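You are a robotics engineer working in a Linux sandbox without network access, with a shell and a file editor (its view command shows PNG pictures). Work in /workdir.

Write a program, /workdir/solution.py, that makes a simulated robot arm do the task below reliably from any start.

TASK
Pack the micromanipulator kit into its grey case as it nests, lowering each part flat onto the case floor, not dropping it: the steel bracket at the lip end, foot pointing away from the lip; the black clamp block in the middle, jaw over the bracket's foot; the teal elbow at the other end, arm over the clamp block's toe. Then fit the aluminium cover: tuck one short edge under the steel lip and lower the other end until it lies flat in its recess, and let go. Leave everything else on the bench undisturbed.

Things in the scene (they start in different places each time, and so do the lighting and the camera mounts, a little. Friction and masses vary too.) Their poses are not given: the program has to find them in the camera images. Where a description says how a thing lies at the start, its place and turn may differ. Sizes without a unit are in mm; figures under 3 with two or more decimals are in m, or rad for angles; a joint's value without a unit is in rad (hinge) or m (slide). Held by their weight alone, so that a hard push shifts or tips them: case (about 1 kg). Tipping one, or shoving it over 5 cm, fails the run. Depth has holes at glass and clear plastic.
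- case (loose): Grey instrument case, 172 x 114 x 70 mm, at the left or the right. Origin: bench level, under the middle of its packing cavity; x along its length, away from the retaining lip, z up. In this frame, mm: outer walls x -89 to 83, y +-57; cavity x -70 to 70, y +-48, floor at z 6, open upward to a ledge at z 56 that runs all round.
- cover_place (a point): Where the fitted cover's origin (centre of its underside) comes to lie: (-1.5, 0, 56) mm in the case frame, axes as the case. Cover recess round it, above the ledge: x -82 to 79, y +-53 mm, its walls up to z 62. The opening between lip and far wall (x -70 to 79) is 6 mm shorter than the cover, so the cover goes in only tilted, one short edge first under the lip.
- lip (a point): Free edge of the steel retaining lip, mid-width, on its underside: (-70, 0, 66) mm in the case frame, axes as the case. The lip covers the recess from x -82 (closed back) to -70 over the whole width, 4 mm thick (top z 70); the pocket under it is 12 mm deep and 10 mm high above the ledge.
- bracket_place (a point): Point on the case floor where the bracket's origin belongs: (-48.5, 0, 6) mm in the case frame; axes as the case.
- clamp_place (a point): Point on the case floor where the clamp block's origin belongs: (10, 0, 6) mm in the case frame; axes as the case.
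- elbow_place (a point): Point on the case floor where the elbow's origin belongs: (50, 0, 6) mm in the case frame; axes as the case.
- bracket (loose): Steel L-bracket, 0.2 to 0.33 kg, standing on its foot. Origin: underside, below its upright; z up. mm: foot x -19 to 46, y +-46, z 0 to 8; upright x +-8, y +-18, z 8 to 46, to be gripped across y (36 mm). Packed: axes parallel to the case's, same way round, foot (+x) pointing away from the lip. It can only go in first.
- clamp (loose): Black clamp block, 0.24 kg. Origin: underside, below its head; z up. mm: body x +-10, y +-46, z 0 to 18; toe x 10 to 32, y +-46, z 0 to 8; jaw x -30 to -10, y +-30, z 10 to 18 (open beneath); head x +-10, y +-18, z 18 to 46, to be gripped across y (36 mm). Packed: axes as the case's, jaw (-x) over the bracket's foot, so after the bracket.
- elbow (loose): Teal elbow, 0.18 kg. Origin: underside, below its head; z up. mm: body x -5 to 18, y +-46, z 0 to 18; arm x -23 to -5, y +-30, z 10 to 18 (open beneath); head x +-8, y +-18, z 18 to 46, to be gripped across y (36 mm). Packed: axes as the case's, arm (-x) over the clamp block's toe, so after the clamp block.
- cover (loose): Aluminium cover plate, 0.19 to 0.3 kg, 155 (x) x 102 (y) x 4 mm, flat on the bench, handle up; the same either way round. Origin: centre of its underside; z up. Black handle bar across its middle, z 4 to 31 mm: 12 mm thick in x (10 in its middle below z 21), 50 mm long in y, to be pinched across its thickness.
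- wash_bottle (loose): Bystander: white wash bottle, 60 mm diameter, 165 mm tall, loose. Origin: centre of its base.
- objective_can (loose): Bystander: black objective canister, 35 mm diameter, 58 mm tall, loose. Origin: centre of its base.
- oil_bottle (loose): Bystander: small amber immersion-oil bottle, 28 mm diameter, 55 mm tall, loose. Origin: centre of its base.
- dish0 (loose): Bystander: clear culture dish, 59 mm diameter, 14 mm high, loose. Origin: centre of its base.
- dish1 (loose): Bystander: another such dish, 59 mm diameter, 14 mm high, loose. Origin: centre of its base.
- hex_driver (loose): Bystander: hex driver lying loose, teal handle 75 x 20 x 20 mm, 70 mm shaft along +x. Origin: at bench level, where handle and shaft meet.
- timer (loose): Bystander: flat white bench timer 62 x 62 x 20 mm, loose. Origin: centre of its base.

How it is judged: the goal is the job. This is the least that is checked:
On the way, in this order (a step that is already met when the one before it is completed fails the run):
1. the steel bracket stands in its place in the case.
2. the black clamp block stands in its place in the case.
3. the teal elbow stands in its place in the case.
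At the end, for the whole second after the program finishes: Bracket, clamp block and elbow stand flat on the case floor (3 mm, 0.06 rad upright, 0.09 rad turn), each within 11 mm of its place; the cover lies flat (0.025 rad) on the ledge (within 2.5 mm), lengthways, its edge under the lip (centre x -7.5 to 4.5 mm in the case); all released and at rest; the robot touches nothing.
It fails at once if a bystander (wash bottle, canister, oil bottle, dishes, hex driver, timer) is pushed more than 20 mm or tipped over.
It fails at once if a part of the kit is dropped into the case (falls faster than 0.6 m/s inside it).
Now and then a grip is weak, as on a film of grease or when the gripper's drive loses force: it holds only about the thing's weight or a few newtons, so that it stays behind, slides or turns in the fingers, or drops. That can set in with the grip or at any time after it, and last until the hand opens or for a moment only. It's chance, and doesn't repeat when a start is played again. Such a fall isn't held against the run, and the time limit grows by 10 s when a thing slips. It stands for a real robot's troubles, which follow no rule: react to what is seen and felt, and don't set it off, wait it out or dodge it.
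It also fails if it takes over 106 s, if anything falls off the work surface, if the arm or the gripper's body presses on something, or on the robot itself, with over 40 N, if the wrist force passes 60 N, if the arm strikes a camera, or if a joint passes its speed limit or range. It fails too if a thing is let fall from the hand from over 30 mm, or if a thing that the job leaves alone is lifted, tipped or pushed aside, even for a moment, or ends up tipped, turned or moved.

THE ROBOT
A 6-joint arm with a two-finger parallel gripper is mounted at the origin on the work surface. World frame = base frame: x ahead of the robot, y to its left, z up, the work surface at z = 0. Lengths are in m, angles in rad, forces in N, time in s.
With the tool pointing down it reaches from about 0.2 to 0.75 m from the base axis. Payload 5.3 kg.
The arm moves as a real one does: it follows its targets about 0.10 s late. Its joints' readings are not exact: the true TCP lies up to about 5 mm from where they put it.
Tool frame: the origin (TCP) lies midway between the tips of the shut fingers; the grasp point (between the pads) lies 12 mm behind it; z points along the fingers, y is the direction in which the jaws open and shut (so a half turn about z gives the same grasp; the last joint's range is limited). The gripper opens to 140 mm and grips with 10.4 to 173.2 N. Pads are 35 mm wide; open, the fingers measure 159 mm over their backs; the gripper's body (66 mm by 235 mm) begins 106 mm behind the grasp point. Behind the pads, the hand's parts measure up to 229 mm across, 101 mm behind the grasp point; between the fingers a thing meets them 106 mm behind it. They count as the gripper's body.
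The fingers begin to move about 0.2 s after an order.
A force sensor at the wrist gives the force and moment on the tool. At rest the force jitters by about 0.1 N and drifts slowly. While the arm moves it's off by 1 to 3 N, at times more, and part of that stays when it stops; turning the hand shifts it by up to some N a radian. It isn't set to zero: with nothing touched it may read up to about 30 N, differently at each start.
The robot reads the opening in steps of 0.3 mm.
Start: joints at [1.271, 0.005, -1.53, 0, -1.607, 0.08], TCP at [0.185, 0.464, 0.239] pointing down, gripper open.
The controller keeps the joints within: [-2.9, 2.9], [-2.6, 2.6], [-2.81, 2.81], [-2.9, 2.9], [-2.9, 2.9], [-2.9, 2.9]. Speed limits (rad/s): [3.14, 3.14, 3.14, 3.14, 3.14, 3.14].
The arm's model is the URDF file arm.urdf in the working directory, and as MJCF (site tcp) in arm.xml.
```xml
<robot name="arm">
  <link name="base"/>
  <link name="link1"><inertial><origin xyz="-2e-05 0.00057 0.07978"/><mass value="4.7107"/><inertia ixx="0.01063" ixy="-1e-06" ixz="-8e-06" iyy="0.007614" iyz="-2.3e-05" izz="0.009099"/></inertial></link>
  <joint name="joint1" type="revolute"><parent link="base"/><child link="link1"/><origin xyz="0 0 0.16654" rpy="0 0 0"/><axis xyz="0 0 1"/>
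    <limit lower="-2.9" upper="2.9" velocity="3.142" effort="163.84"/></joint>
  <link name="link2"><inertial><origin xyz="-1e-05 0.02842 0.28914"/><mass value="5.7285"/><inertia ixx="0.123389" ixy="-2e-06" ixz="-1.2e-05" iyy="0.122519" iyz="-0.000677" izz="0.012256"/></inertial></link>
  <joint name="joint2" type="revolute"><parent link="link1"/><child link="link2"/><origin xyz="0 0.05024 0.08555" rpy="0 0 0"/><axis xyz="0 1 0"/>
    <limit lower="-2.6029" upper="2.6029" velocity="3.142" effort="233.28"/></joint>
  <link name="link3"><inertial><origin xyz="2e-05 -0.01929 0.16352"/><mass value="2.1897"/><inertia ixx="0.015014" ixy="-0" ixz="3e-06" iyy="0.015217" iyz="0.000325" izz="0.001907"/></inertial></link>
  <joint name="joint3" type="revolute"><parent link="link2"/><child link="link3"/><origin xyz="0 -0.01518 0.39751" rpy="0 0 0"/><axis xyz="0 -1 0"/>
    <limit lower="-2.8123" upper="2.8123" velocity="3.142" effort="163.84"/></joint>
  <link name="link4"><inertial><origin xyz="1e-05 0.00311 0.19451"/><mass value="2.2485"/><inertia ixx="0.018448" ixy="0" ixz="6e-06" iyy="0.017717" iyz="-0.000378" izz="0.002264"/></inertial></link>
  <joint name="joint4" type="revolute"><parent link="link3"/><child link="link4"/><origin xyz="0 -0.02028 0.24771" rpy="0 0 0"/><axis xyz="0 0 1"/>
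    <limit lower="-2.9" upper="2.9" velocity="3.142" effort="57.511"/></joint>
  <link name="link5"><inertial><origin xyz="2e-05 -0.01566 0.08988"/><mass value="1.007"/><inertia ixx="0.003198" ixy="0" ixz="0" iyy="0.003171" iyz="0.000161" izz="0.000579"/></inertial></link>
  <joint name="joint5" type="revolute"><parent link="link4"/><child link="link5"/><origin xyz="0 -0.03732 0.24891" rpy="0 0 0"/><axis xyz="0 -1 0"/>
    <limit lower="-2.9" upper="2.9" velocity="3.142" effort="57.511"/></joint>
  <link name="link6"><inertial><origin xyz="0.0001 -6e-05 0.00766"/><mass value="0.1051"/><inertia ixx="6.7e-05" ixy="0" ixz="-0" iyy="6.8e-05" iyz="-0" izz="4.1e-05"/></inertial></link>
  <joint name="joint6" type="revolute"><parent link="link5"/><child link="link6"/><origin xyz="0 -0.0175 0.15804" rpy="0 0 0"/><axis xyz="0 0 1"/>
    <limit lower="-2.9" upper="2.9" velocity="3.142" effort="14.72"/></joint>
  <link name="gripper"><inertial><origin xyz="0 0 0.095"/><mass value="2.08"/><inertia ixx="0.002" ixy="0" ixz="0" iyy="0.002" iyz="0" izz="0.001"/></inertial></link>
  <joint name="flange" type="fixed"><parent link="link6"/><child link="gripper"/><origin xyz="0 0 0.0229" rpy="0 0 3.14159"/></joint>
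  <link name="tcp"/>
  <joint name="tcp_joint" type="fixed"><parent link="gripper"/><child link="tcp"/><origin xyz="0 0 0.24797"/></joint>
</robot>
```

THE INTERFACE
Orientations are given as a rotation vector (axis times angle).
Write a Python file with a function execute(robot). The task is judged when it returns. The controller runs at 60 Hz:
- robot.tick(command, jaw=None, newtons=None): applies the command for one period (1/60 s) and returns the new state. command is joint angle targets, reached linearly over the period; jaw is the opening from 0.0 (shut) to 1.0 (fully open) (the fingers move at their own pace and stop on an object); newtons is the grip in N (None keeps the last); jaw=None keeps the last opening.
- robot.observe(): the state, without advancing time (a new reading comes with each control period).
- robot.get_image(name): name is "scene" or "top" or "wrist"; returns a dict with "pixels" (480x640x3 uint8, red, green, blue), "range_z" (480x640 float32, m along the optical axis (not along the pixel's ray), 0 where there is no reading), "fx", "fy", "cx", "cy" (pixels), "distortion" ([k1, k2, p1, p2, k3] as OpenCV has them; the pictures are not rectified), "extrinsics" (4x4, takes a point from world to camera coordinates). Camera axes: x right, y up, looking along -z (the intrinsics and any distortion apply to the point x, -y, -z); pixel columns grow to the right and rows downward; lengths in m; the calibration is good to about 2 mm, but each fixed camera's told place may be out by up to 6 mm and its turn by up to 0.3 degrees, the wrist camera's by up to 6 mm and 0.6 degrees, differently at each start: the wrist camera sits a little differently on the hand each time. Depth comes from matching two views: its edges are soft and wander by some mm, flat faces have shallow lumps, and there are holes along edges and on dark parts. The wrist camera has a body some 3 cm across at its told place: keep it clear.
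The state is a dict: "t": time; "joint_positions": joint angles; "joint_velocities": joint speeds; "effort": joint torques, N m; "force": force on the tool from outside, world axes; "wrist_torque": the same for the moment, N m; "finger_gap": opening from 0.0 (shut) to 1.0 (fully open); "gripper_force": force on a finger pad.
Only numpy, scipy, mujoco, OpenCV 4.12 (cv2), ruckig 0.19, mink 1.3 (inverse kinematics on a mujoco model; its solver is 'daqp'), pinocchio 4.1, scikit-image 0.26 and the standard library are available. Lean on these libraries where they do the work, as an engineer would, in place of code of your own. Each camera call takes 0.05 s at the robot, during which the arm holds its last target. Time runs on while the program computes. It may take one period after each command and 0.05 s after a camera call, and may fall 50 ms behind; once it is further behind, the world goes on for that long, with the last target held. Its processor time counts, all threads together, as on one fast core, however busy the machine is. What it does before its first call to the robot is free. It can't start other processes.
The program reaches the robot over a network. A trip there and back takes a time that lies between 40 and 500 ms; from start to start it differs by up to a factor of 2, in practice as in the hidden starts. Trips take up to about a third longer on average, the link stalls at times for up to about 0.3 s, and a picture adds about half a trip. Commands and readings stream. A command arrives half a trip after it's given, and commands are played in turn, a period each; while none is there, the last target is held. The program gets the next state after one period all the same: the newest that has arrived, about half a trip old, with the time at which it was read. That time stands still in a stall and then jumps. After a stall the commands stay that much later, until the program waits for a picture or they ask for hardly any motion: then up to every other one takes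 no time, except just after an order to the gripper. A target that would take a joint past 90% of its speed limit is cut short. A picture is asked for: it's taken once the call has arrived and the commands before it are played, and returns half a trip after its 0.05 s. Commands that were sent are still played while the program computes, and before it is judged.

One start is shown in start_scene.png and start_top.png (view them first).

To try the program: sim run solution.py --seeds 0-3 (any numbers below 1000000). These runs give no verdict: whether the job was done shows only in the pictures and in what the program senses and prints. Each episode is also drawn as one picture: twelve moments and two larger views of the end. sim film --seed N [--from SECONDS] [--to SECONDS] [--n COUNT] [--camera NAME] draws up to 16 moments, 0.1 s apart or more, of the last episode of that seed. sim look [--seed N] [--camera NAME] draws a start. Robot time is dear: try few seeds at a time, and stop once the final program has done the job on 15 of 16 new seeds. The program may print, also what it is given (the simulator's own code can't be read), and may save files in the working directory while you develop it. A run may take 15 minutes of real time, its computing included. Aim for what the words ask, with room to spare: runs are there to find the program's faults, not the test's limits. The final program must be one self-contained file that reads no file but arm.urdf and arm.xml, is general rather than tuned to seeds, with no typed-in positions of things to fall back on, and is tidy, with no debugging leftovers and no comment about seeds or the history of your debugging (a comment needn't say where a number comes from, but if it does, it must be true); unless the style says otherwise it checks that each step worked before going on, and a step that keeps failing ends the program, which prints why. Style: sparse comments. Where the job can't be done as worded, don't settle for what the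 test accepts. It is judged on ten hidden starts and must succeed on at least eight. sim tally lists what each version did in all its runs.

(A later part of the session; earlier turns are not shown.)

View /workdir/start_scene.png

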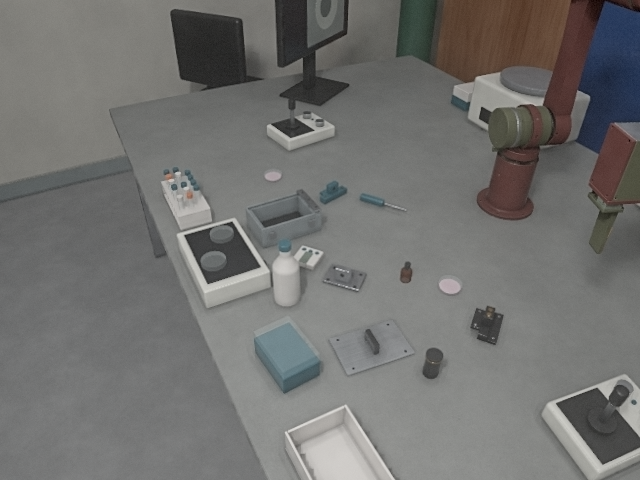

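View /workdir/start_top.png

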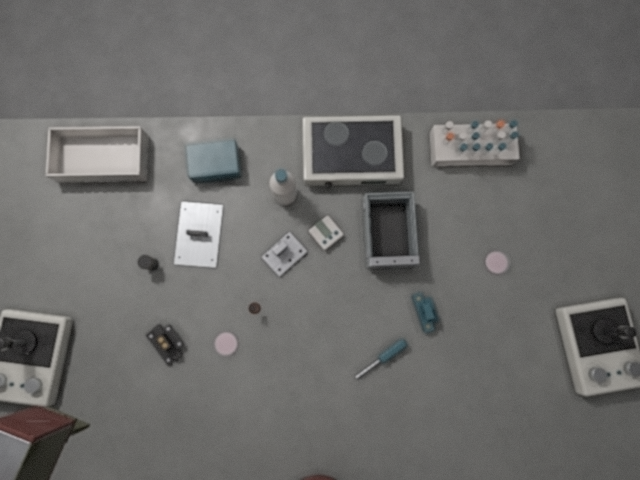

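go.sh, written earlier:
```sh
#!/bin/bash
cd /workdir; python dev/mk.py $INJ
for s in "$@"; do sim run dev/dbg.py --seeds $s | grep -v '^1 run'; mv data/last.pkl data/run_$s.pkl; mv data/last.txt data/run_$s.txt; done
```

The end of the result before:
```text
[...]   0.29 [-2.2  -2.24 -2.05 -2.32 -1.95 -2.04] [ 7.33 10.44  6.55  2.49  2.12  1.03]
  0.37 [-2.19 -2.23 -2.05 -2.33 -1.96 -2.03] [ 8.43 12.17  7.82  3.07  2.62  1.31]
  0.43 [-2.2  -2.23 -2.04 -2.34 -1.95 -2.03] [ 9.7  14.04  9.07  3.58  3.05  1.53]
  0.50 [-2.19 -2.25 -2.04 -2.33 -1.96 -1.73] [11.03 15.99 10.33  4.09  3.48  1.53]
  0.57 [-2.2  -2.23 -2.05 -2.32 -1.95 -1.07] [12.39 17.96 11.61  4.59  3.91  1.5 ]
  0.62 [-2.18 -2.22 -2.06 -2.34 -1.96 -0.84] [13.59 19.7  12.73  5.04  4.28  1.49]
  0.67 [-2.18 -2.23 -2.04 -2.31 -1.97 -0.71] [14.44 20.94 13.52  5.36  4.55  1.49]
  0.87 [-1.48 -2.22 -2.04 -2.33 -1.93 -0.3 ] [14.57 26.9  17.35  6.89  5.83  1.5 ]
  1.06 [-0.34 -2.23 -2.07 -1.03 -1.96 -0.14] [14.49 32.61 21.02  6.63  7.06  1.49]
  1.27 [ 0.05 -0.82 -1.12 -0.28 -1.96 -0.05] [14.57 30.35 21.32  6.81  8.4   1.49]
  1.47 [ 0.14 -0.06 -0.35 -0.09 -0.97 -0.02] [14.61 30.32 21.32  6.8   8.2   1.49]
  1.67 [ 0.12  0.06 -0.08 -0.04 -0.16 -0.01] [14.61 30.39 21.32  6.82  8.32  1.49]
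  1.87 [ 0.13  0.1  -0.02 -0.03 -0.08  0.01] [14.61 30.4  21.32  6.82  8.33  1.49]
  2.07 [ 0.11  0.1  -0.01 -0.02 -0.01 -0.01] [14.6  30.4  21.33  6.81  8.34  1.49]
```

```bash
cd /workdir; python - <<'E'
s=open('solution.py').read()
def rep(a,b):
    global s
    assert s.count(a)==1,(s.count(a),a); s=s.replace(a,b)
rep("""JOINT_MARGIN = 0.05
""","""JOINT_MARGIN = 0.05
# The joints' dry friction (N m) and their servos' integral gains (N m / rad s), from step tests.
FRICTION = np.array([7.6, 17.0, 10.7, 3.5, 4.1, 0.75])
INTEGRAL_GAIN = np.array([9300, 13400, 9600, 3300, 3300, 1800])
PRELOAD_LIMIT, PRELOAD_TIME = 0.004, 0.27
""")
rep("""        self.jaw = 1.0
""","""        self.preload = np.zeros(6)
        self.jaw = 1.0
""")
rep("""        self.state = self.robot.tick(self.q, jaw""","""        offset = np.clip(self.preload / PRELOAD_TIME, -PRELOAD_LIMIT, PRELOAD_LIMIT)
        self.preload -= offset * DT
        self.state = self.robot.tick(self.q + offset, jaw""")
rep("""    def move(self, *legs""","""    def unstick(self, T):
        \"\"\"Wind up the servos towards T; a joint that reverses would otherwise stick for some mm.\"\"\"
        q = np.array(self.state["joint_positions"])
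        way = self.inverse(raised(T, self.bench), q, 3) - q
        model, data = self.configuration.model, self.configuration.data
        data.qpos[:] = q
        mujoco.mj_forward(model, data)
        lacking = 0.85 * FRICTION - np.sign(way) * (self.state["effort"] - data.qfrc_bias)
        self.preload = np.sign(way) * (abs(way) > 3e-4) * np.clip(lacking, 0, 2 * FRICTION) / INTEGRAL_GAIN
        while abs(self.preload).max() > PRELOAD_LIMIT * PRELOAD_TIME:
            self.tick()

    def move(self, *legs""")
rep("""    def feel(self, legs, zero, limit):
        \"\"\"Move until""","""    def feel(self, T, speed, zero, limit):
        \"\"\"Move until""")
rep("""        if self.move(*legs, stop=stop) or""","""        self.unstick(T)
        if self.move((T, speed), stop=stop) or""")
rep("for past in (1, 2.5, 4):","for past in (0.7, 2, 3.5):")
rep("feel([(raised(tool, -past * MM), 0.012)], zero","feel(raised(tool, -past * MM), 0.012, zero")
rep("""feel([(raised(tool, max(LIP_TOP + 10 * MM - self.kit[name][2, 3], 20 * MM)), 0.04)],""","""feel(raised(tool, max(LIP_TOP + 10 * MM - self.kit[name][2, 3], 20 * MM)), 0.04,""")
rep("feel([(raised(tool, 3 * MM), 0.025)], zero","feel(raised(tool, 3 * MM), 0.025, zero")
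a=s.index("    def route("); b=s.index("    def pack(")
s=s[:a]+'''    def route(self, name):
        """The thing's way into the case as (pose, speed) in the case's frame, and its place."""
        place = inv(self.kit["case"]) @ self.goal(name)
        if name == "cover":
            outside, inside, low = -64 * MM, COVER_PLACE[0, 3] + COVER_EDGE, LEDGE + 2 * MM
            return [(tilted_cover(outside, HOVER), 0.04), (tilted_cover(outside, low + MM), 0.03),
                    (tilted_cover(inside, low), 0.02), (tilted_cover(inside, low, 0.0), 0.015)], place
        # Pause just past the ledge, and where empty fingers would meet the head of a fallen part.
        engaged = SHAPES[name].high[2] - inv(self.held)[2, 3]
        heights = (HOVER, LEDGE - 2 * MM, FLOOR + engaged - 2 * MM, FLOOR + 3 * MM)
        return [(raised(place, z - FLOOR), speed) for z, speed in zip(heights, (0.04, 0.035, 0.045, 0.03))], place

    def tool_for(self, T):
        return self.kit["case"] @ T @ inv(self.held)

    def line_up(self, name, start):
        """Bring the thing over its place, correcting until one picture shows it and the case aligned."""
        self.travel(self.tool_for(start), name)
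        for _ in range(4):
            if not self.check_hold(name):
                self.set_down(name)
                raise Mishap("it moved in the fingers")
            self.see_case()
            error = inv(self.tool_for(start)) @ self.arm.commanded
            if np.linalg.norm(error[:2, 3]) < 1.2 * MM and difference(error, pose())[1] < 0.012:
                return
            self.arm.unstick(self.tool_for(start))
            self.arm.move((self.tool_for(start), 0.04))
        raise Failure(f"the {name} does not line up with the case")

    def insert(self, name):
        arm, tucked = self.arm, self.tucked(name)
        for _ in range(3):
            legs, place = self.route(name)
            if tucked:
                self.see_case()
                edge = apply(inv(self.kit["case"]) @ self.tool @ self.held, np.array([COVER_EDGE, 0, 0]))
                legs.insert(2, (tilted_cover(edge[0], LEDGE + 2 * MM), 0.015))
            else:
                self.line_up(name, legs[0][0])
            zero = arm.force()
            stuck = next((i for i in range(2 if tucked else 1, len(legs))
                          if arm.feel(self.tool_for(legs[i][0]), legs[i][1], zero, JAM_FORCE)), None)
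            if stuck is None:
                self.touch_down(self.tool_for(place), zero)
                self.kit[name] = self.goal(name)
                self.let_go(name)
                return
            if arm.lost_at is not None:
                self.lose(name)
            self.report(f"{name}: met resistance, backing out")
            arm.move(*[(self.tool_for(T), 0.04) for T, _ in reversed(legs[:stuck])])
            tucked = False
        raise Failure(f"the {name} keeps catching on the way in")

'''+s[b:]
rep("CARRY_HEIGHTS = (92 * MM, 190 * MM)","HOVER, CARRY_HEIGHTS = 82 * MM, (92 * MM, 190 * MM)")
open('solution.py','w').write(s)
E
sed -i "s/s.state\['force'\]-a\[1\]/s.state['force']-a[2]/" dev/mk.py
dev/go.sh 0; grep -v 'see ' data/run_0.txt
```

```text
seed 0: ran (65.18 s, 1.42 s of it while the program computed)
  peaks (forces smoothed over 0.04 s; joint_speed as a share of its limit): {'wrist_N': 8.76, 'joint_speed': 0.66}
  printed:
      17.2 s  bracket: in place at (-48.0, 0.7, 5.7) mm in the case, turn 0.002, tilt 0.002
      34.5 s  clamp: in place at (11.0, 0.7, 5.9) mm in the case, turn -0.009, tilt 0.003
      47.3 s  elbow: in place at (50.6, 0.4, 6.0) mm in the case, turn -0.013, tilt 0.005
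      63.4 s  cover: in place at (-1.0, -5.9, 56.1) mm in the case, turn 0.005, tilt 0.001
seed 0 drawn, picture: /workdir/pics/film_16_0.png
3.1 plan bracket [2.0, 0.0, 24.0, 0.0, 0.0, -0.0] False cpu 0.03
5.1 plan bracket [2.0, 0.0, 24.0, 0.0, 0.0, -0.0] False cpu 0.03
7.8 hold True [-2.3, 0.6, -23.8, -0.2, 0.1, 0.0]
10.1 hold True [-2.2, 0.7, -23.9, -0.3, -0.2, 0.1]
12.6 feel False z 78.4 dF [ 0.   0.8 -0.1]
13.6 feel False z 50.6 dF [-0.  -0.1 -0.6]
14.5 feel False z 33.4 dF [ 0.1  0.1 -0.1]
15.2 feel False z 29.7 dF [-1.   0.4  1.3]
15.6 feel True z 30.0 dF [-1.6 -0.8  6.4]
17.2 REPORT bracket: in place at (-48.0, 0.7, 5.7) mm in the case, turn 0.002, tilt 0.002
17.2 plan clamp [0.0, 0.0, 24.0, 180.0, 0.0, -0.0] False cpu 0.02
19.5 plan clamp [0.0, 0.0, 24.0, 180.0, 0.0, -0.0] False cpu 0.03
22.1 hold True [-0.3, 0.4, -23.7, -179.6, -0.3, 0.2]
26.1 hold True [-0.2, 0.4, -23.6, -179.7, -0.2, 0.6]
26.9 hold True [-0.2, 0.3, -23.6, -179.7, -0.4, 0.6]
29.2 feel False z 77.7 dF [ 0.1 -0.4 -0.6]
30.6 feel False z 50.0 dF [-0.2 -0.3 -0.5]
31.8 feel False z 32.7 dF [ 0.1  0.1 -0. ]
32.9 feel True z 29.9 dF [-1.3 -0.6  6. ]
34.5 REPORT clamp: in place at (11.0, 0.7, 5.9) mm in the case, turn -0.009, tilt 0.003
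34.5 plan elbow [-4.0, 0.0, 24.0, 180.0, 0.0, -0.0] False cpu 0.04
36.1 plan elbow [-4.0, 0.0, 24.0, 180.0, 0.0, -0.0] False cpu 0.04
38.8 hold True [-4.6, 0.7, -23.7, -179.5, -0.8, 0.3]
41.2 hold True [-4.7, 0.4, -23.6, -179.4, -1.0, 0.5]
42.7 feel False z 77.9 dF [ 0.2 -0.3 -0.4]
43.7 feel False z 50.2 dF [-0.5  0.1 -0.2]
44.8 feel False z 32.9 dF [-0.  -0.4 -0.6]
45.6 feel True z 30.3 dF [-1.3 -1.   5.6]
47.3 REPORT elbow: in place at (50.6, 0.4, 6.0) mm in the case, turn -0.013, tilt 0.005
47.3 plan cover [0.0, 0.0, 10.0, -90.0, 0.0, -0.0] False cpu 0.02
50.1 plan cover [0.0, 0.0, 10.0, -90.0, 0.0, -0.0] False cpu 0.02
53.0 hold True [-0.5, 0.6, -9.7, 90.2, -0.0, -0.0]
56.0 hold True [-0.3, 0.5, -9.7, 90.0, 0.1, 0.3]
57.5 feel False z 75.4 dF [ 0.2 -0.3  0.3]
59.0 feel False z 74.4 dF [-0.3  0.3  0.5]
60.6 feel False z 67.7 dF [ 0.3 -0.1  0.2]
62.0 feel True z 65.7 dF [-1.7  0.5 10.8]
63.4 REPORT cover: in place at (-1.0, -5.9, 56.1) mm in the case, turn 0.005, tilt 0.001
```

```bash
cd /workdir; tail -9 data/run_0.txt; python dev/tr.py 0 56 62.2 6; cat > dev/lk.py <<'E'
from util import *
import sys
L=pickle.load(open(f'data/run_{sys.argv[1]}.pkl','rb')); r=[]
for t in map(float,sys.argv[2:]):
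    n,tt,im=min(L['looks'],key=lambda l:abs(l[1]-t)); P,ok=cloud(im); r.append(np.hstack([im['pixels'][...,::-1],hcol(P[...,2],ok,-.01,.1)]))
cv2.imwrite('m.png',np.vstack(r))
E
python dev/lk.py 0 56 63.4
```

View /workdir/m.png

View /workdir/pics/film_16_0.png

```text
56.0 hold True [-0.3, 0.5, -9.7, 90.0, 0.1, 0.3]
56.0 see case [556.8, 165.2, 0.0, -22.0, 0.0, 0.0] [0.27 0.  ] from [555.9, 164.7, 0.0, -22.1, 0.0, 0.0]
57.5 feel False z 75.4 dF [ 0.2 -0.3  0.3]
59.0 feel False z 74.4 dF [-0.3  0.3  0.5]
60.6 feel False z 67.7 dF [ 0.3 -0.1  0.2]
62.0 feel True z 65.7 dF [-1.7  0.5 10.8]
63.4 see case [556.7, 165.2, 0.0, -22.1, 0.0, 0.0] [0.3 0. ] from [556.8, 165.2, 0.0, -22.0, 0.0, 0.0]
63.4 see cover [553.6, 160.1, 56.1, -21.8, 0.0, 0.0] [0.76 0.03] from [555.4, 165.7, 56.0, -22.0, 0.0, 0.0]
63.4 REPORT cover: in place at (-1.0, -5.9, 56.1) mm in the case, turn 0.005, tilt 0.00156.39 [566.7 159.9  96.3] [566.7 159.8  96.4] [  4.9   3.9 -23.1] [3.5 3.1 0.8] 11.8 22.0
56.5 [566.7 159.9  96. ] [566.7 159.8  96.3] [  4.9   3.8 -23.2] [3.5 3.1 0.6] 11.8 22.0
56.6 [566.8 159.9  94. ] [566.6 159.8  96.3] [  4.9   4.  -23.2] [3.5 3.  0.8] 11.8 22.0
56.69 [566.9 160.   91.1] [566.8 159.6  96.1] [  5.1   3.9 -22.8] [3.3 3.  0.7] 11.8 22.0
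56.8 [567.  160.1  88.1] [567.  159.4  94.7] [  4.7   3.2 -22.5] [3.6 3.2 0.8] 11.8 22.0
56.9 [567.2 160.2  85.1] [567.  159.8  91.9] [  4.9   4.1 -22.3] [3.6 3.  0.7] 11.8 22.0
57.0 [567.3 160.3  82.1] [566.9 160.   88.8] [  3.6   4.2 -22.6] [3.7 3.2 0.8] 11.8 22.0
57.08 [567.4 160.3  79.1] [567.  160.1  86.5] [  4.1   4.3 -23.4] [3.6 3.1 0.7] 11.8 22.0
57.19 [567.5 160.4  76.1] [567.2 160.2  83.3] [  4.6   4.1 -23.2] [3.6 3.  0.8] 11.8 22.0
57.29 [567.6 160.5  74. ] [567.3 160.3  80.3] [  5.2   3.4 -22.2] [3.8 3.2 0.8] 11.8 22.0
57.4 [567.7 160.5  73.5] [567.5 160.4  77.1] [  4.9   4.2 -23.3] [3.8 3.  0.9] 11.8 22.0
57.5 [567.7 160.5  73.5] [567.5 160.4  74.6] [  5.4   3.9 -23.6] [3.8 3.  0.8] 11.8 22.0
57.6 [567.7 160.5  73.5] [567.5 160.5  73.5] [  4.8   4.  -23.4] [3.8 3.1 0.7] 11.8 22.0
57.69 [567.7 160.5  73.5] [567.6 160.5  73.5] [  4.6   3.9 -22.9] [3.8 3.  0.7] 11.8 22.0
57.8 [567.7 160.5  73.5] [567.6 160.5  73.5] [  4.7   3.9 -22.9] [3.8 3.1 0.8] 11.8 22.0
57.89 [567.6 160.5  73.5] [567.6 160.5  73.5] [  4.7   4.  -22.9] [3.7 3.1 0.8] 11.8 22.0
57.99 [567.2 160.7  73.5] [567.7 160.5  73.5] [  4.8   3.9 -23. ] [3.8 3.1 0.7] 11.8 22.0
58.09 [565.7 161.3  73.4] [567.6 160.5  73.5] [  4.8   3.9 -23. ] [3.7 3.1 0.7] 11.8 22.0
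58.2 [563.8 162.1  73.3] [567.4 160.5  73.3] [  5.    4.  -22.3] [4.  2.3 0.7] 11.8 22.0
58.29 [562.  162.8  73.1] [565.7 160.8  72.4] [  4.1   3.8 -22.5] [3.7 3.  0.7] 11.8 22.0
58.39 [560.1 163.5  73. ] [564.1 161.8  72.4] [  5.    4.7 -22.4] [3.9 2.6 0.8] 11.8 22.0
58.5 [558.3 164.3  72.9] [562.3 162.8  72.8] [  4.7   3.9 -22.8] [3.9 3.1 0.8] 11.8 22.0
58.59 [556.4 165.   72.7] [560.6 163.6  72.9] [  4.4   4.2 -22.7] [3.8 3.  0.7] 11.8 22.0
58.7 [554.7 165.7  72.6] [558.9 164.   73. ] [  4.6   4.5 -23. ] [3.7 2.9 0.9] 11.8 22.0
58.79 [553.8 166.1  72.5] [557.2 164.7  73. ] [  4.9   4.1 -22.7] [3.8 3.1 0.9] 11.8 22.0
58.9 [553.8 166.1  72.5] [555.2 165.5  72.8] [  4.9   4.5 -22.9] [4.1 3.4 0.9] 11.8 22.0
58.98 [553.8 166.1  72.5] [554.2 165.9  72.7] [  4.5   4.2 -22.8] [3.9 3.4 0.9] 11.8 22.0
59.1 [553.8 166.1  72.5] [553.8 166.1  72.7] [  4.9   4.  -23. ] [3.8 3.2 0.8] 11.8 22.0
59.2 [553.8 166.1  72.5] [553.8 166.1  72.7] [  5.    4.1 -23. ] [3.8 3.1 0.7] 11.8 22.0
59.29 [553.8 166.1  72.5] [553.8 166.1  72.7] [  4.9   4.1 -23. ] [3.7 3.1 0.8] 11.8 22.0
59.4 [553.8 166.1  72.5] [553.8 166.1  72.7] [  5.1   4.1 -23. ] [3.7 3.1 0.8] 11.8 22.0
59.49 [553.8 166.1  72.2] [553.8 166.1  72.7] [  4.9   4.  -23. ] [3.7 2.9 0.8] 11.8 22.0
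59.6 [553.9 166.1  71.6] [553.8 166.1  72.7] [  4.9   4.  -22.9] [3.8 3.1 0.8] 11.8 22.0
59.7 [554.  166.   70.9] [553.7 166.   72.5] [  5.1   4.3 -23.2] [3.8 3.2 0.9] 11.8 22.0
59.79 [554.1 166.   70.2] [553.5 166.2  71.9] [  3.9   4.  -23.1] [3.8 3.  0.8] 11.8 22.0
59.89 [554.2 165.9  69.5] [553.7 166.1  71.1] [  5.3   3.9 -23.2] [3.6 2.4 0.7] 11.8 22.0
60.0 [554.3 165.9  68.8] [554.  166.   70.3] [  5.3   3.9 -23.5] [3.5 1.9 0.7] 11.8 22.0
60.1 [554.4 165.8  68.1] [554.1 165.8  69.5] [  5.4   3.5 -23.5] [3.3 1.8 0.7] 11.8 22.0
60.2 [554.6 165.8  67.4] [554.3 165.8  68.9] [  5.    4.7 -22.7] [3.2 1.6 0.8] 11.8 22.0
60.3 [554.7 165.7  66.8] [554.4 165.7  68.2] [  4.9   4.4 -22.7] [3.2 1.3 0.7] 11.8 22.0
60.39 [554.8 165.7  66.1] [554.5 165.7  67.6] [  4.7   4.4 -23.4] [3.  1.1 0.6] 11.8 22.0
60.5 [554.8 165.7  65.9] [554.6 165.7  66.9] [  4.7   4.3 -23.1] [2.9 0.6 0.7] 11.8 22.0
60.6 [554.8 165.7  65.9] [554.7 165.7  66.3] [  5.1   3.8 -23.1] [2.5 0.2 0.6] 11.8 22.0
60.7 [554.8 165.7  65.7] [554.8 165.7  65.8] [  5.    3.8 -23.1] [2.5 0.  0.6] 11.8 22.0
60.79 [554.8 165.7  65. ] [554.8 165.6  65.8] [  5.    3.8 -23. ] [2.6 0.2 0.6] 11.8 22.0
60.9 [554.8 165.7  63.9] [554.8 165.6  65.8] [  5.    3.9 -22.9] [2.5 0.1 0.6] 11.8 22.0
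60.98 [554.8 165.7  63.2] [554.8 165.6  65.8] [  5.    3.8 -22.8] [2.5 0.1 0.5] 11.8 22.0
61.1 [554.8 165.7  63.2] [554.7 165.6  65.4] [  5.    3.8 -22.9] [ 2.5 -0.   0.6] 11.8 22.0
61.19 [554.8 165.7  63.2] [554.5 165.5  64.9] [  4.8   3.8 -23.1] [2.6 0.  0.5] 11.8 22.0
61.28 [554.8 165.7  63.2] [554.5 165.5  64.7] [  4.9   3.9 -23.1] [ 2.6 -0.   0.6] 11.8 22.0
61.39 [554.8 165.7  63.2] [554.7 165.6  64.7] [  4.5   3.7 -22.8] [ 2.6 -0.   0.6] 11.8 22.0
61.5 [554.8 165.7  63.2] [555.7 165.9  64.7] [  4.6   3.8 -23. ] [2.8 0.1 0.6] 11.8 22.0
61.6 [554.8 165.7  63.2] [556.  166.1  64.7] [  5.    4.1 -22.5] [ 2.7 -0.3  0.6] 11.8 22.0
61.68 [554.8 165.7  63.2] [555.5 165.9  64.1] [  4.6   4.  -23.6] [2.6 0.3 0.6] 11.8 22.0
61.79 [554.8 165.7  63.2] [555.3 165.8  63.8] [  4.5   4.4 -18.9] [2.9 1.3 0.6] 11.8 22.0
61.88 [555.  165.7  63.5] [555.3 165.8  63.8] [  5.2   4.8 -17.4] [ 3.7 -0.4  0.6] 11.8 22.0
62.0 [555.3 165.8  63.8] [555.3 165.8  63.8] [  3.2   4.5 -12.5] [2.7 4.9 0.6] 11.8 22.0
62.1 [555.3 165.8  63.8] [555.3 165.8  63.8] [  3.2   4.5 -12.6] [2.8 4.9 0.7] 11.8 22.0
62.18 [555.3 165.8  63.8] [555.3 165.8  63.8] [  3.2   4.5 -12.6] [2.8 4.9 0.6] 11.8 22.0
```

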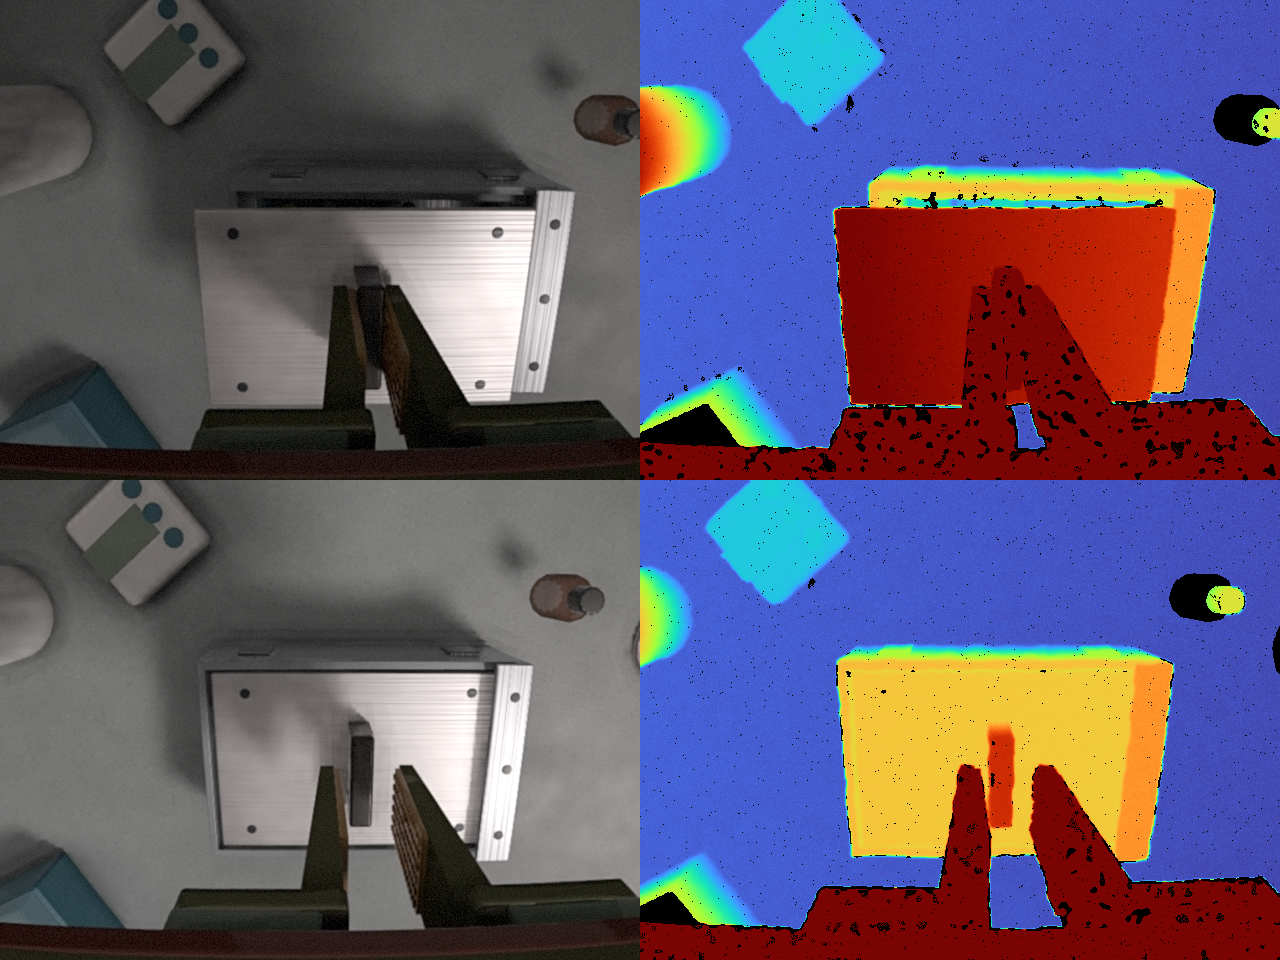

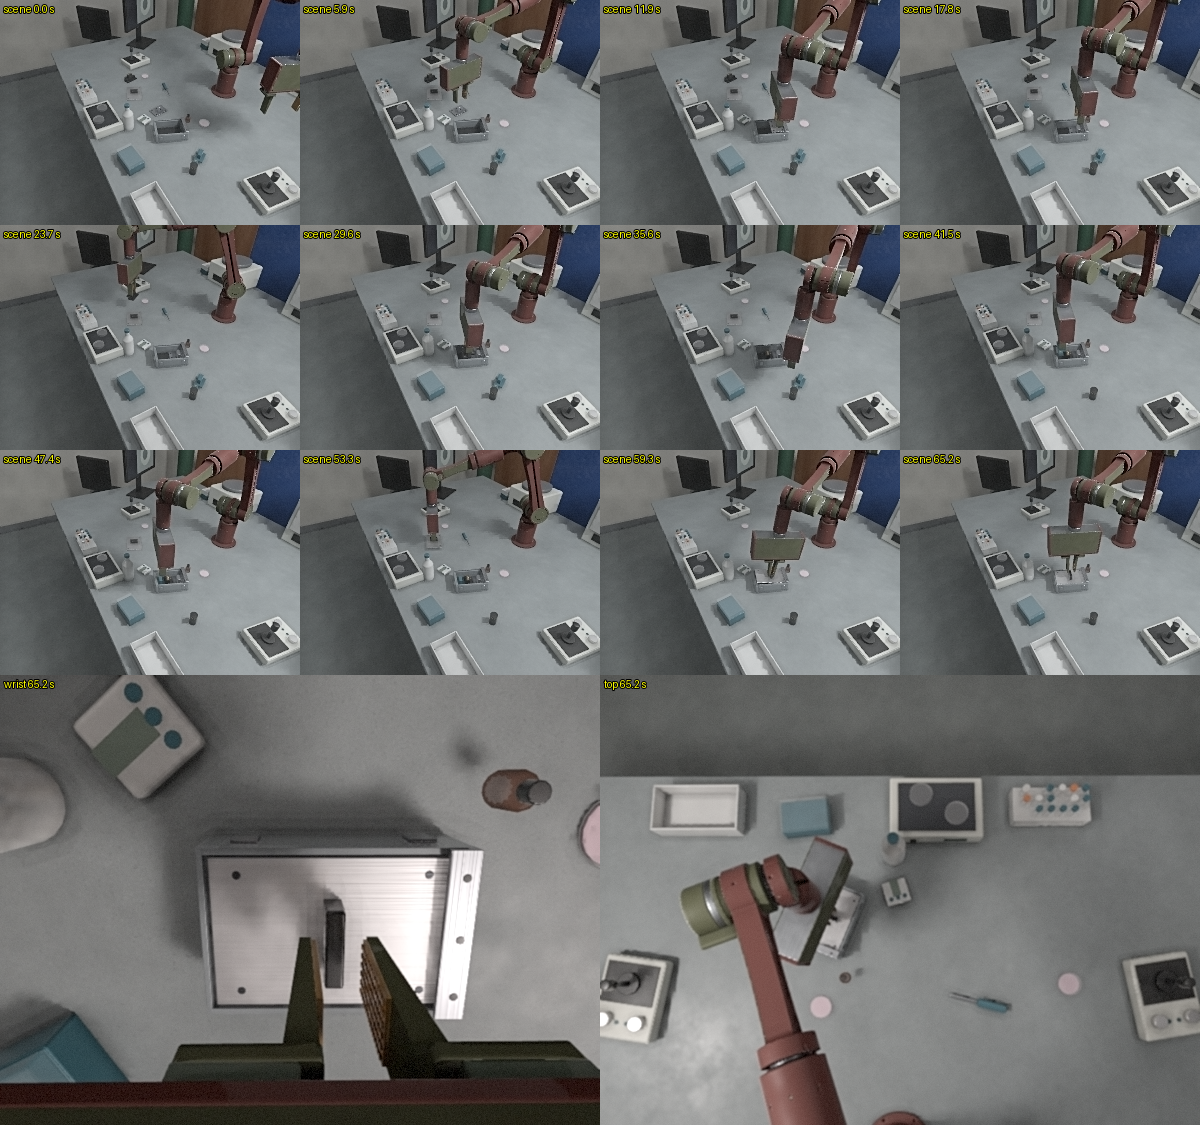

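```bash
cd /workdir; cat > dev/ed.py <<'E'
class Ed:
    def __enter__(s): s.t=open('/workdir/solution.py').read(); return s
    def __call__(s,a,b):
        assert s.t.count(a)==1,(s.t.count(a),a); s.t=s.t.replace(a,b)
    def __exit__(s,e,*a):
        if e is None: open('/workdir/solution.py','w').write(s.t)
E
PYTHONPATH=dev python - <<'E'
from ed import Ed
with Ed() as rep:
    rep("""        T = self.view.fit(SHAPES[name], guess, (2, 3, 4, 5) if name == "case" else range(6))
        confirmed, refuted = self.view.agreement(SHAPES[name], T)
""","""        shape, free = SHAPES[name], (2, 3, 4, 5) if name == "case" else range(6)
        fits = [self.view.fit(shape, guess, free)]
        if name == "cover":  # In its recess, a wide search may take the case's outline for the cover's.
            fits.append(self.view.fit(shape, guess, free, (3, 3, 2, 2, 2)))
        (confirmed, refuted), T = max(((self.view.agreement(shape, T), T) for T in fits),
                                      key=lambda f: f[0][0] - 3 * f[0][1])
""")
E
dev/go.sh 7 5 6
```

```text
seed 7: ran (38.73 s, 1.93 s of it while the program computed)
  peaks (forces smoothed over 0.04 s; joint_speed as a share of its limit): {'wrist_N': 4.44, 'joint_speed': 0.71}
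  printed:
      15.9 s  bracket: in place at (-47.7, 0.1, 5.6) mm in the case, turn 0.009, tilt 0.002
      30.2 s  clamp: in place at (11.5, 0.3, 5.7) mm in the case, turn -0.003, tilt 0.002
    Stopped: the case is not where it was
seed 7 drawn, picture: /workdir/pics/film_17_7.png
seed 5: ran (70.68 s, 1.76 s of it while the program computed)
  peaks (forces smoothed over 0.04 s; joint_speed as a share of its limit): {'wrist_N': 6.74, 'joint_speed': 0.61}
  printed:
      12.0 s  bracket: it moved in the fingers
      25.8 s  bracket: in place at (-48.4, -0.2, 5.6) mm in the case, turn 0.004, tilt 0.001
      40.1 s  clamp: in place at (10.5, -0.3, 5.7) mm in the case, turn -0.001, tilt 0.001
      54.0 s  elbow: in place at (51.1, 0.1, 5.8) mm in the case, turn 0.002, tilt 0.024
      68.9 s  cover: in place at (-1.0, -0.1, 56.1) mm in the case, turn 0.002, tilt 0.001
seed 5 drawn, picture: /workdir/pics/film_18_5.png
seed 6: ran (74.79 s, 1.5 s of it while the program computed)
  peaks (forces smoothed over 0.04 s; joint_speed as a share of its limit): {'wrist_N': 22.49, 'joint_speed': 0.61}
  printed:
      20.1 s  bracket: in place at (-48.0, 0.3, 5.7) mm in the case, turn 0.003, tilt 0.003
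      27.5 s  clamp: it moved in the fingers
      40.6 s  clamp: in place at (11.3, 0.3, 5.9) mm in the case, turn -0.008, tilt 0.005
      56.0 s  elbow: in place at (51.8, 0.4, 6.0) mm in the case, turn -0.009, tilt 0.009
      73.0 s  cover: in place at (-1.3, -0.0, 56.0) mm in the case, turn 0.000, tilt 0.001
seed 6 drawn, picture: /workdir/pics/film_19_6.png
```

```bash
cd /workdir; grep -v 'see ' data/run_7.txt; tail -8 data/run_7.txt; echo; head -18 data/run_5.txt; grep -A14 'plan elbow' data/run_5.txt | tail -18; echo; sed -n 1,75p data/run_6.txt; python dev/lk.py 7 30.2 37
```

View /workdir/m.png

```text
3.2 plan bracket [2.0, 0.0, 24.0, 0.0, 0.0, -0.0] False cpu 0.03
4.7 plan bracket [2.0, 0.0, 24.0, 0.0, 0.0, -0.0] False cpu 0.02
7.2 hold True [-2.3, 0.1, -23.6, -0.2, 0.4, -0.0]
9.5 hold True [-2.2, 0.1, -23.6, -0.3, 0.2, 0.0]
11.1 feel False z 78.1 dF [ 0.2  0.2 -1. ]
12.5 feel False z 50.5 dF [-0.3 -0.2 -0.2]
13.4 feel False z 33.1 dF [ 0.  -0.1 -0.6]
14.0 feel False z 29.4 dF [0.4 0.4 3.9]
14.3 feel True z 29.8 dF [-0.8 -0.1  4.8]
15.9 REPORT bracket: in place at (-47.7, 0.1, 5.6) mm in the case, turn 0.009, tilt 0.002
15.9 plan clamp [0.0, 0.0, 28.8, 0.0, -16.0, -0.0] False cpu 0.10
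18.4 plan clamp [0.0, 0.0, 28.8, 0.0, -16.0, -0.0] False cpu 0.11
21.0 hold True [-7.9, -0.2, -27.4, -0.0, 16.3, -0.1]
24.1 hold True [-7.8, -0.1, -27.5, 0.0, 16.0, 0.1]
25.9 feel False z 83.0 dF [-0.   0.2 -0.7]
26.9 feel False z 50.5 dF [-0.  -0.5 -1.1]
27.7 feel False z 38.0 dF [-0.1 -0.  -0.2]
28.6 feel True z 34.8 dF [-0.6 -0.2  3.7]
30.2 REPORT clamp: in place at (11.5, 0.3, 5.7) mm in the case, turn -0.003, tilt 0.002
30.2 plan elbow [-2.0, 0.0, 35.1, 0.0, -24.0, -0.0] False cpu 0.52
31.9 plan elbow [-2.0, 0.0, 35.1, 0.0, -24.0, -0.0] False cpu 0.54
34.6 hold True [-12.2, -0.0, -32.7, -0.1, 24.2, 0.1]
36.9 hold True [-12.3, -0.3, -32.7, -0.2, 24.2, 0.1]
36.9 see case None None from [641.7, 130.3, 0.4, 4.9, 0.0, 0.0]
36.9 see case None None from [640.4, 145.2, 0.4, 4.9, 0.0, 0.0]
36.9 see case None None from [657.9, 116.6, 0.4, 4.9, 0.0, 0.0]
36.9 see case None None from [656.6, 131.6, 0.4, 4.9, 0.0, 0.0]
36.9 see case None None from [655.4, 146.5, 0.4, 4.9, 0.0, 0.0]
36.9 see case None None from [672.9, 117.9, 0.4, 4.9, 0.0, 0.0]
36.9 see case None None from [671.6, 132.8, 0.4, 4.9, 0.0, 0.0]
36.9 see case None None from [670.3, 147.8, 0.4, 4.9, 0.0, 0.0]
3.4 see case [466.1, 260.1, 0.4, 15.6, 0.0, 0.0] [0.96 0.02] from [465.2, 262.5, 0.0, 15.8, 0.0, 0.0]
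3.4 plan bracket [2.0, 0.0, 24.0, 180.0, 0.0, -0.0] False cpu 0.03
4.8 see bracket [325.0, 331.7, -1.4, -163.3, 9.2, -0.2] [0.64 0.11] from [317.6, 330.6, 0.0, -169.9, 0.0, 0.0]
4.8 plan bracket [2.0, 0.0, 24.0, 180.0, 0.0, -0.0] False cpu 0.04
7.7 see bracket None None from [325.7, 330.8, 17.6, -163.2, 9.3, 0.0]
7.7 see bracket None None from [326.9, 331.2, 9.7, -163.2, 9.3, 0.0]
7.7 see bracket None None from [328.2, 331.6, 1.8, -163.2, 9.3, 0.0]
7.7 see bracket None None from [338.0, 334.6, 14.5, -163.2, 29.3, 0.0]
7.7 see bracket None None from [339.3, 334.9, 6.6, -163.2, 29.3, 0.0]
7.7 see bracket None None from [314.9, 327.6, 9.2, -163.2, -10.8, 0.0]
7.7 see bracket None None from [316.1, 327.9, 1.3, -163.2, -10.8, 0.0]
7.7 see bracket None None from [346.9, 337.2, 23.0, -163.1, 49.4, 0.0]
7.7 see bracket None None from [348.1, 337.6, 15.1, -163.1, 49.4, 0.0]
7.7 see bracket None None from [303.5, 324.1, 13.0, -163.2, -30.8, 0.0]
7.7 see bracket None None from [304.7, 324.5, 5.1, -163.2, -30.8, 0.0]
7.7 hold False [2.0, 0.0, -24.0, -180.0, 0.0, 0.0]
9.1 feel False z 33.9 dF [-0.2 -0.2  0.1]
9.7 feel False z 30.2 dF [ 0.3 -0.1  0.5]
40.1 plan elbow [-4.0, 0.0, 24.0, 0.0, 0.0, -0.0] False cpu 0.04
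42.5 see elbow [448.5, 95.8, -0.1, 140.3, -0.4, -0.1] [0.96 0.01] from [449.3, 96.4, 0.0, 140.6, 0.0, 0.0]
42.5 plan elbow [-4.0, 0.0, 24.0, 0.0, 0.0, -0.0] False cpu 0.04
45.0 see elbow [447.9, 95.1, 19.4, 140.0, 0.9, -0.1] [0.84 0.  ] from [448.0, 95.6, 18.9, 140.3, -0.4, -0.0]
45.0 hold True [3.8, 0.5, -23.5, -0.2, 1.3, -0.1]
48.1 see elbow [514.7, 273.9, 84.0, 15.3, -0.4, 0.5] [0.82 0.02] from [514.6, 273.8, 84.1, 15.3, -0.1, 0.1]
48.1 hold True [3.9, 0.6, -23.6, -0.2, 1.0, 0.3]
48.1 see case [466.1, 260.2, 0.3, 15.6, 0.0, 0.0] [0.29 0.  ] from [466.1, 260.2, 0.3, 15.3, 0.0, 0.0]
49.6 feel False z 77.9 dF [-0.1  0.2 -0.6]
50.5 feel False z 50.4 dF [ 0.2  0.6 -0.9]
51.5 feel False z 32.9 dF [-0.2  0.5 -1. ]
52.6 feel True z 29.8 dF [-1.  -0.6  6. ]
54.0 see case [466.1, 260.2, 0.2, 15.6, 0.0, 0.0] [0.33 0.  ] from [466.1, 260.2, 0.3, 15.6, 0.0, 0.0]
54.0 see elbow [515.3, 274.1, 6.0, 15.7, -1.4, -0.0] [0.5 0. ] from [514.1, 273.6, 6.3, 15.6, 0.0, 0.0]
54.0 REPORT elbow: in place at (51.1, 0.1, 5.8) mm in the case, turn 0.002, tilt 0.024
54.0 plan cover [0.0, 0.0, 10.0, -90.0, 0.0, -0.0] False cpu 0.02
56.2 see cover [569.8, -183.1, 0.0, 59.0, 0.0, -0.0] [0.87 0.  ] from [571.1, -182.8, 0.0, 58.3, 0.0, 0.0]

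3.1 see case [591.8, 300.4, 0.5, -5.6, 0.0, 0.0] [0.97 0.01] from [588.2, 298.9, 0.0, -5.2, 0.0, 0.0]
3.1 plan bracket [2.0, 0.0, 24.0, 180.0, 0.0, -0.0] False cpu 0.03
6.2 see bracket [641.7, -69.7, 0.1, -147.7, 0.0, -0.1] [0.91 0.  ] from [645.0, -68.6, 0.0, -146.6, 0.0, 0.0]
6.2 plan bracket [2.0, 0.0, 24.0, 180.0, 0.0, -0.0] False cpu 0.03
8.8 see bracket [640.9, -68.7, 18.2, -147.4, -0.0, -0.1] [0.69 0.  ] from [641.0, -69.3, 18.1, -147.7, -0.0, -0.2]
8.8 hold True [2.2, 0.6, -23.9, -179.7, 0.0, 0.1]
13.3 see bracket [543.6, 305.1, 82.7, -5.8, -0.2, 0.2] [0.64 0.04] from [543.6, 304.9, 82.7, -5.6, -0.0, -0.0]
13.3 hold True [2.2, 0.5, -23.9, -179.9, -0.2, 0.3]
13.3 see case [592.1, 299.8, 0.2, -5.7, 0.0, 0.0] [0.36 0.  ] from [591.8, 300.4, 0.5, -5.6, 0.0, 0.0]
15.1 feel False z 78.1 dF [0.  0.3 0.2]
16.1 feel False z 50.2 dF [-0.4  0.1  0.3]
17.4 feel False z 33.1 dF [-0.1  0.4 -0.1]
18.4 feel True z 30.1 dF [-0.7 -0.2  3.8]
20.1 see case [592.1, 299.9, 0.4, -5.6, 0.0, 0.0] [0.57 0.  ] from [592.1, 299.8, 0.2, -5.7, 0.0, 0.0]
20.1 see bracket [544.3, 304.8, 6.2, -5.4, 0.1, 0.1] [0.57 0.01] from [543.8, 304.6, 6.2, -5.7, 0.0, 0.0]
20.1 REPORT bracket: in place at (-48.0, 0.3, 5.7) mm in the case, turn 0.003, tilt 0.003
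20.1 plan clamp [0.0, 0.0, 24.0, 180.0, 0.0, -0.0] False cpu 0.02
22.6 see clamp [396.1, 275.8, 0.0, -152.8, 0.3, 0.0] [0.87 0.  ] from [395.8, 275.3, 0.0, -153.3, 0.0, 0.0]
22.6 plan clamp [0.0, 0.0, 24.0, 180.0, 0.0, -0.0] False cpu 0.02
25.2 see clamp [395.0, 275.3, 0.2, -152.9, -0.3, 0.2] [0.74 0.  ] from [395.9, 275.2, 18.9, -152.8, 0.2, 0.1]
25.2 hold False [-0.9, 0.5, -42.7, 179.9, -0.5, 0.2]
26.0 feel True z 45.7 dF [  1.    2.1 -14.2]
27.5 REPORT clamp: it moved in the fingers
27.7 see clamp [395.3, 275.7, 0.1, -152.9, -0.0, -0.0] [0.89 0.  ] from [395.2, 275.9, 0.0, -152.9, 0.0, 0.0]
27.7 plan clamp [0.0, 0.0, 24.0, 180.0, 0.0, -0.0] False cpu 0.02
28.6 see clamp [395.6, 275.8, 0.1, -153.1, 0.3, -0.1] [0.88 0.  ] from [395.3, 275.7, 0.1, -152.9, -0.0, -0.0]
28.6 plan clamp [0.0, 0.0, 24.0, 180.0, 0.0, -0.0] False cpu 0.02
31.2 see clamp [394.7, 275.8, 19.4, -153.0, -0.3, 0.2] [0.7  0.01] from [395.2, 275.6, 18.9, -153.1, 0.3, -0.0]
31.2 hold True [-0.4, 0.4, -23.6, -179.8, -0.6, 0.3]
34.4 see clamp [603.1, 298.4, 85.0, -5.3, 0.1, 0.3] [0.71 0.04] from [603.3, 298.3, 85.1, -5.6, -0.1, -0.1]
34.4 hold True [-0.2, 0.2, -23.7, -179.6, -0.4, 0.6]
34.4 see case [591.9, 299.5, 0.2, -5.8, 0.0, 0.0] [0.37 0.01] from [592.1, 299.9, 0.4, -5.6, 0.0, 0.0]
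36.2 feel False z 77.8 dF [ 0.  -0.2 -0.2]
37.2 feel False z 50.2 dF [-0.  -0.1 -0.7]
38.2 feel False z 32.8 dF [-0.1 -0.1 -0.3]
39.0 feel True z 30.0 dF [-0.8 -0.6  5.1]
40.6 see case [592.0, 299.5, 0.2, -5.8, 0.0, 0.0] [0.53 0.  ] from [591.9, 299.5, 0.2, -5.8, 0.0, 0.0]
40.6 see clamp [603.2, 298.7, 6.1, -6.2, 0.3, 0.1] [0.92 0.01] from [602.3, 298.4, 6.2, -5.8, 0.0, 0.0]
40.6 REPORT clamp: in place at (11.3, 0.3, 5.9) mm in the case, turn -0.008, tilt 0.005
40.6 plan elbow [-4.0, 0.0, 24.0, 0.0, 0.0, -0.0] False cpu 0.04
43.5 see elbow [373.3, -384.3, -0.0, -10.3, -0.1, -0.1] [0.98 0.  ] from [378.3, -382.8, 0.0, -10.3, 0.0, 0.0]
43.5 plan elbow [-4.0, 0.0, 24.0, 0.0, 0.0, -0.0] False cpu 0.03
46.2 see elbow [372.5, -383.4, 19.0, -10.2, 0.5, 0.0] [0.85 0.  ] from [372.8, -384.0, 18.6, -10.3, -0.0, -0.1]
46.2 hold True [3.6, 0.5, -23.6, 0.2, 0.5, 0.1]
49.9 see elbow [642.7, 293.8, 86.1, -5.7, 0.1, 0.3] [0.82 0.03] from [642.8, 294.0, 86.2, -5.8, -0.1, 0.1]
49.9 hold True [3.5, 0.4, -23.7, 0.3, 0.7, 0.3]
49.9 see case [592.0, 300.3, 0.3, -5.6, 0.0, 0.0] [0.37 0.  ] from [592.0, 299.5, 0.2, -5.8, 0.0, 0.0]
51.6 feel False z 77.9 dF [ 0.2 -0.  -0.5]
52.6 feel False z 50.4 dF [-0.1 -0.2 -0.1]
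53.5 feel False z 32.9 dF [-0.2 -0.2  0.4]
54.4 feel True z 29.9 dF [-0.7 -0.3  2.9]
56.0 see case [592.0, 300.3, 0.1, -5.6, 0.0, 0.0] [0.39 0.  ] from [592.0, 300.3, 0.3, -5.6, 0.0, 0.0]
56.0 see elbow [643.6, 295.7, 6.1, -6.1, -0.5, -0.0] [0.5 0. ] from [642.1, 295.4, 6.3, -5.6, 0.0, 0.0]
56.0 REPORT elbow: in place at (51.8, 0.4, 6.0) mm in the case, turn -0.009, tilt 0.009
56.0 plan cover [0.0, 0.0, 10.0, -90.0, 0.0, -0.0] False cpu 0.02
58.1 see cover [597.3, -238.2, 0.0, 5.6, -0.0, -0.0] [0.91 0.  ] from [601.5, -236.3, 0.0, 5.3, 0.0, 0.0]
58.1 plan cover [0.0, 0.0, 10.0, -90.0, 0.0, -0.0] False cpu 0.02
61.0 see cover [597.2, -237.9, 18.8, 5.8, 0.1, -0.0] [0.82 0.  ] from [596.8, -238.1, 18.4, 5.6, 0.1, 0.0]
61.0 hold True [-0.1, 0.4, -9.5, 90.2, -0.0, -0.1]
65.4 see cover [605.3, 298.9, 89.2, -5.6, -4.8, 0.1] [0.79 0.02] from [605.3, 299.1, 89.2, -5.6, -5.0, 0.0]
65.4 hold True [0.2, 0.5, -9.5, 90.2, 0.2, 0.0]
65.4 see case [592.0, 299.8, 0.1, -5.6, 0.0, 0.0] [0.28 0.  ] from [592.0, 300.3, 0.1, -5.6, 0.0, 0.0]
66.9 feel False z 75.3 dF [ 0.3  0.2 -0.3]
68.4 feel False z 74.3 dF [-0.2  0.2  0.4]
70.2 feel False z 67.6 dF [0.1 0.1 0.6]
71.6 feel True z 65.7 dF [-1.6  0.4 10.6]
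73.0 see case [592.1, 299.8, 0.2, -5.6, 0.0, 0.0] [0.3 0. ] from [592.0, 299.8, 0.1, -5.6, 0.0, 0.0]
73.0 see cover [590.8, 299.9, 56.2, -5.6, 0.0, -0.0] [0.8 0. ] from [590.5, 300.0, 56.1, -5.6, 0.0, 0.0]
73.0 REPORT cover: in place at (-1.3, -0.0, 56.0) mm in the case, turn 0.000, tilt 0.001
```

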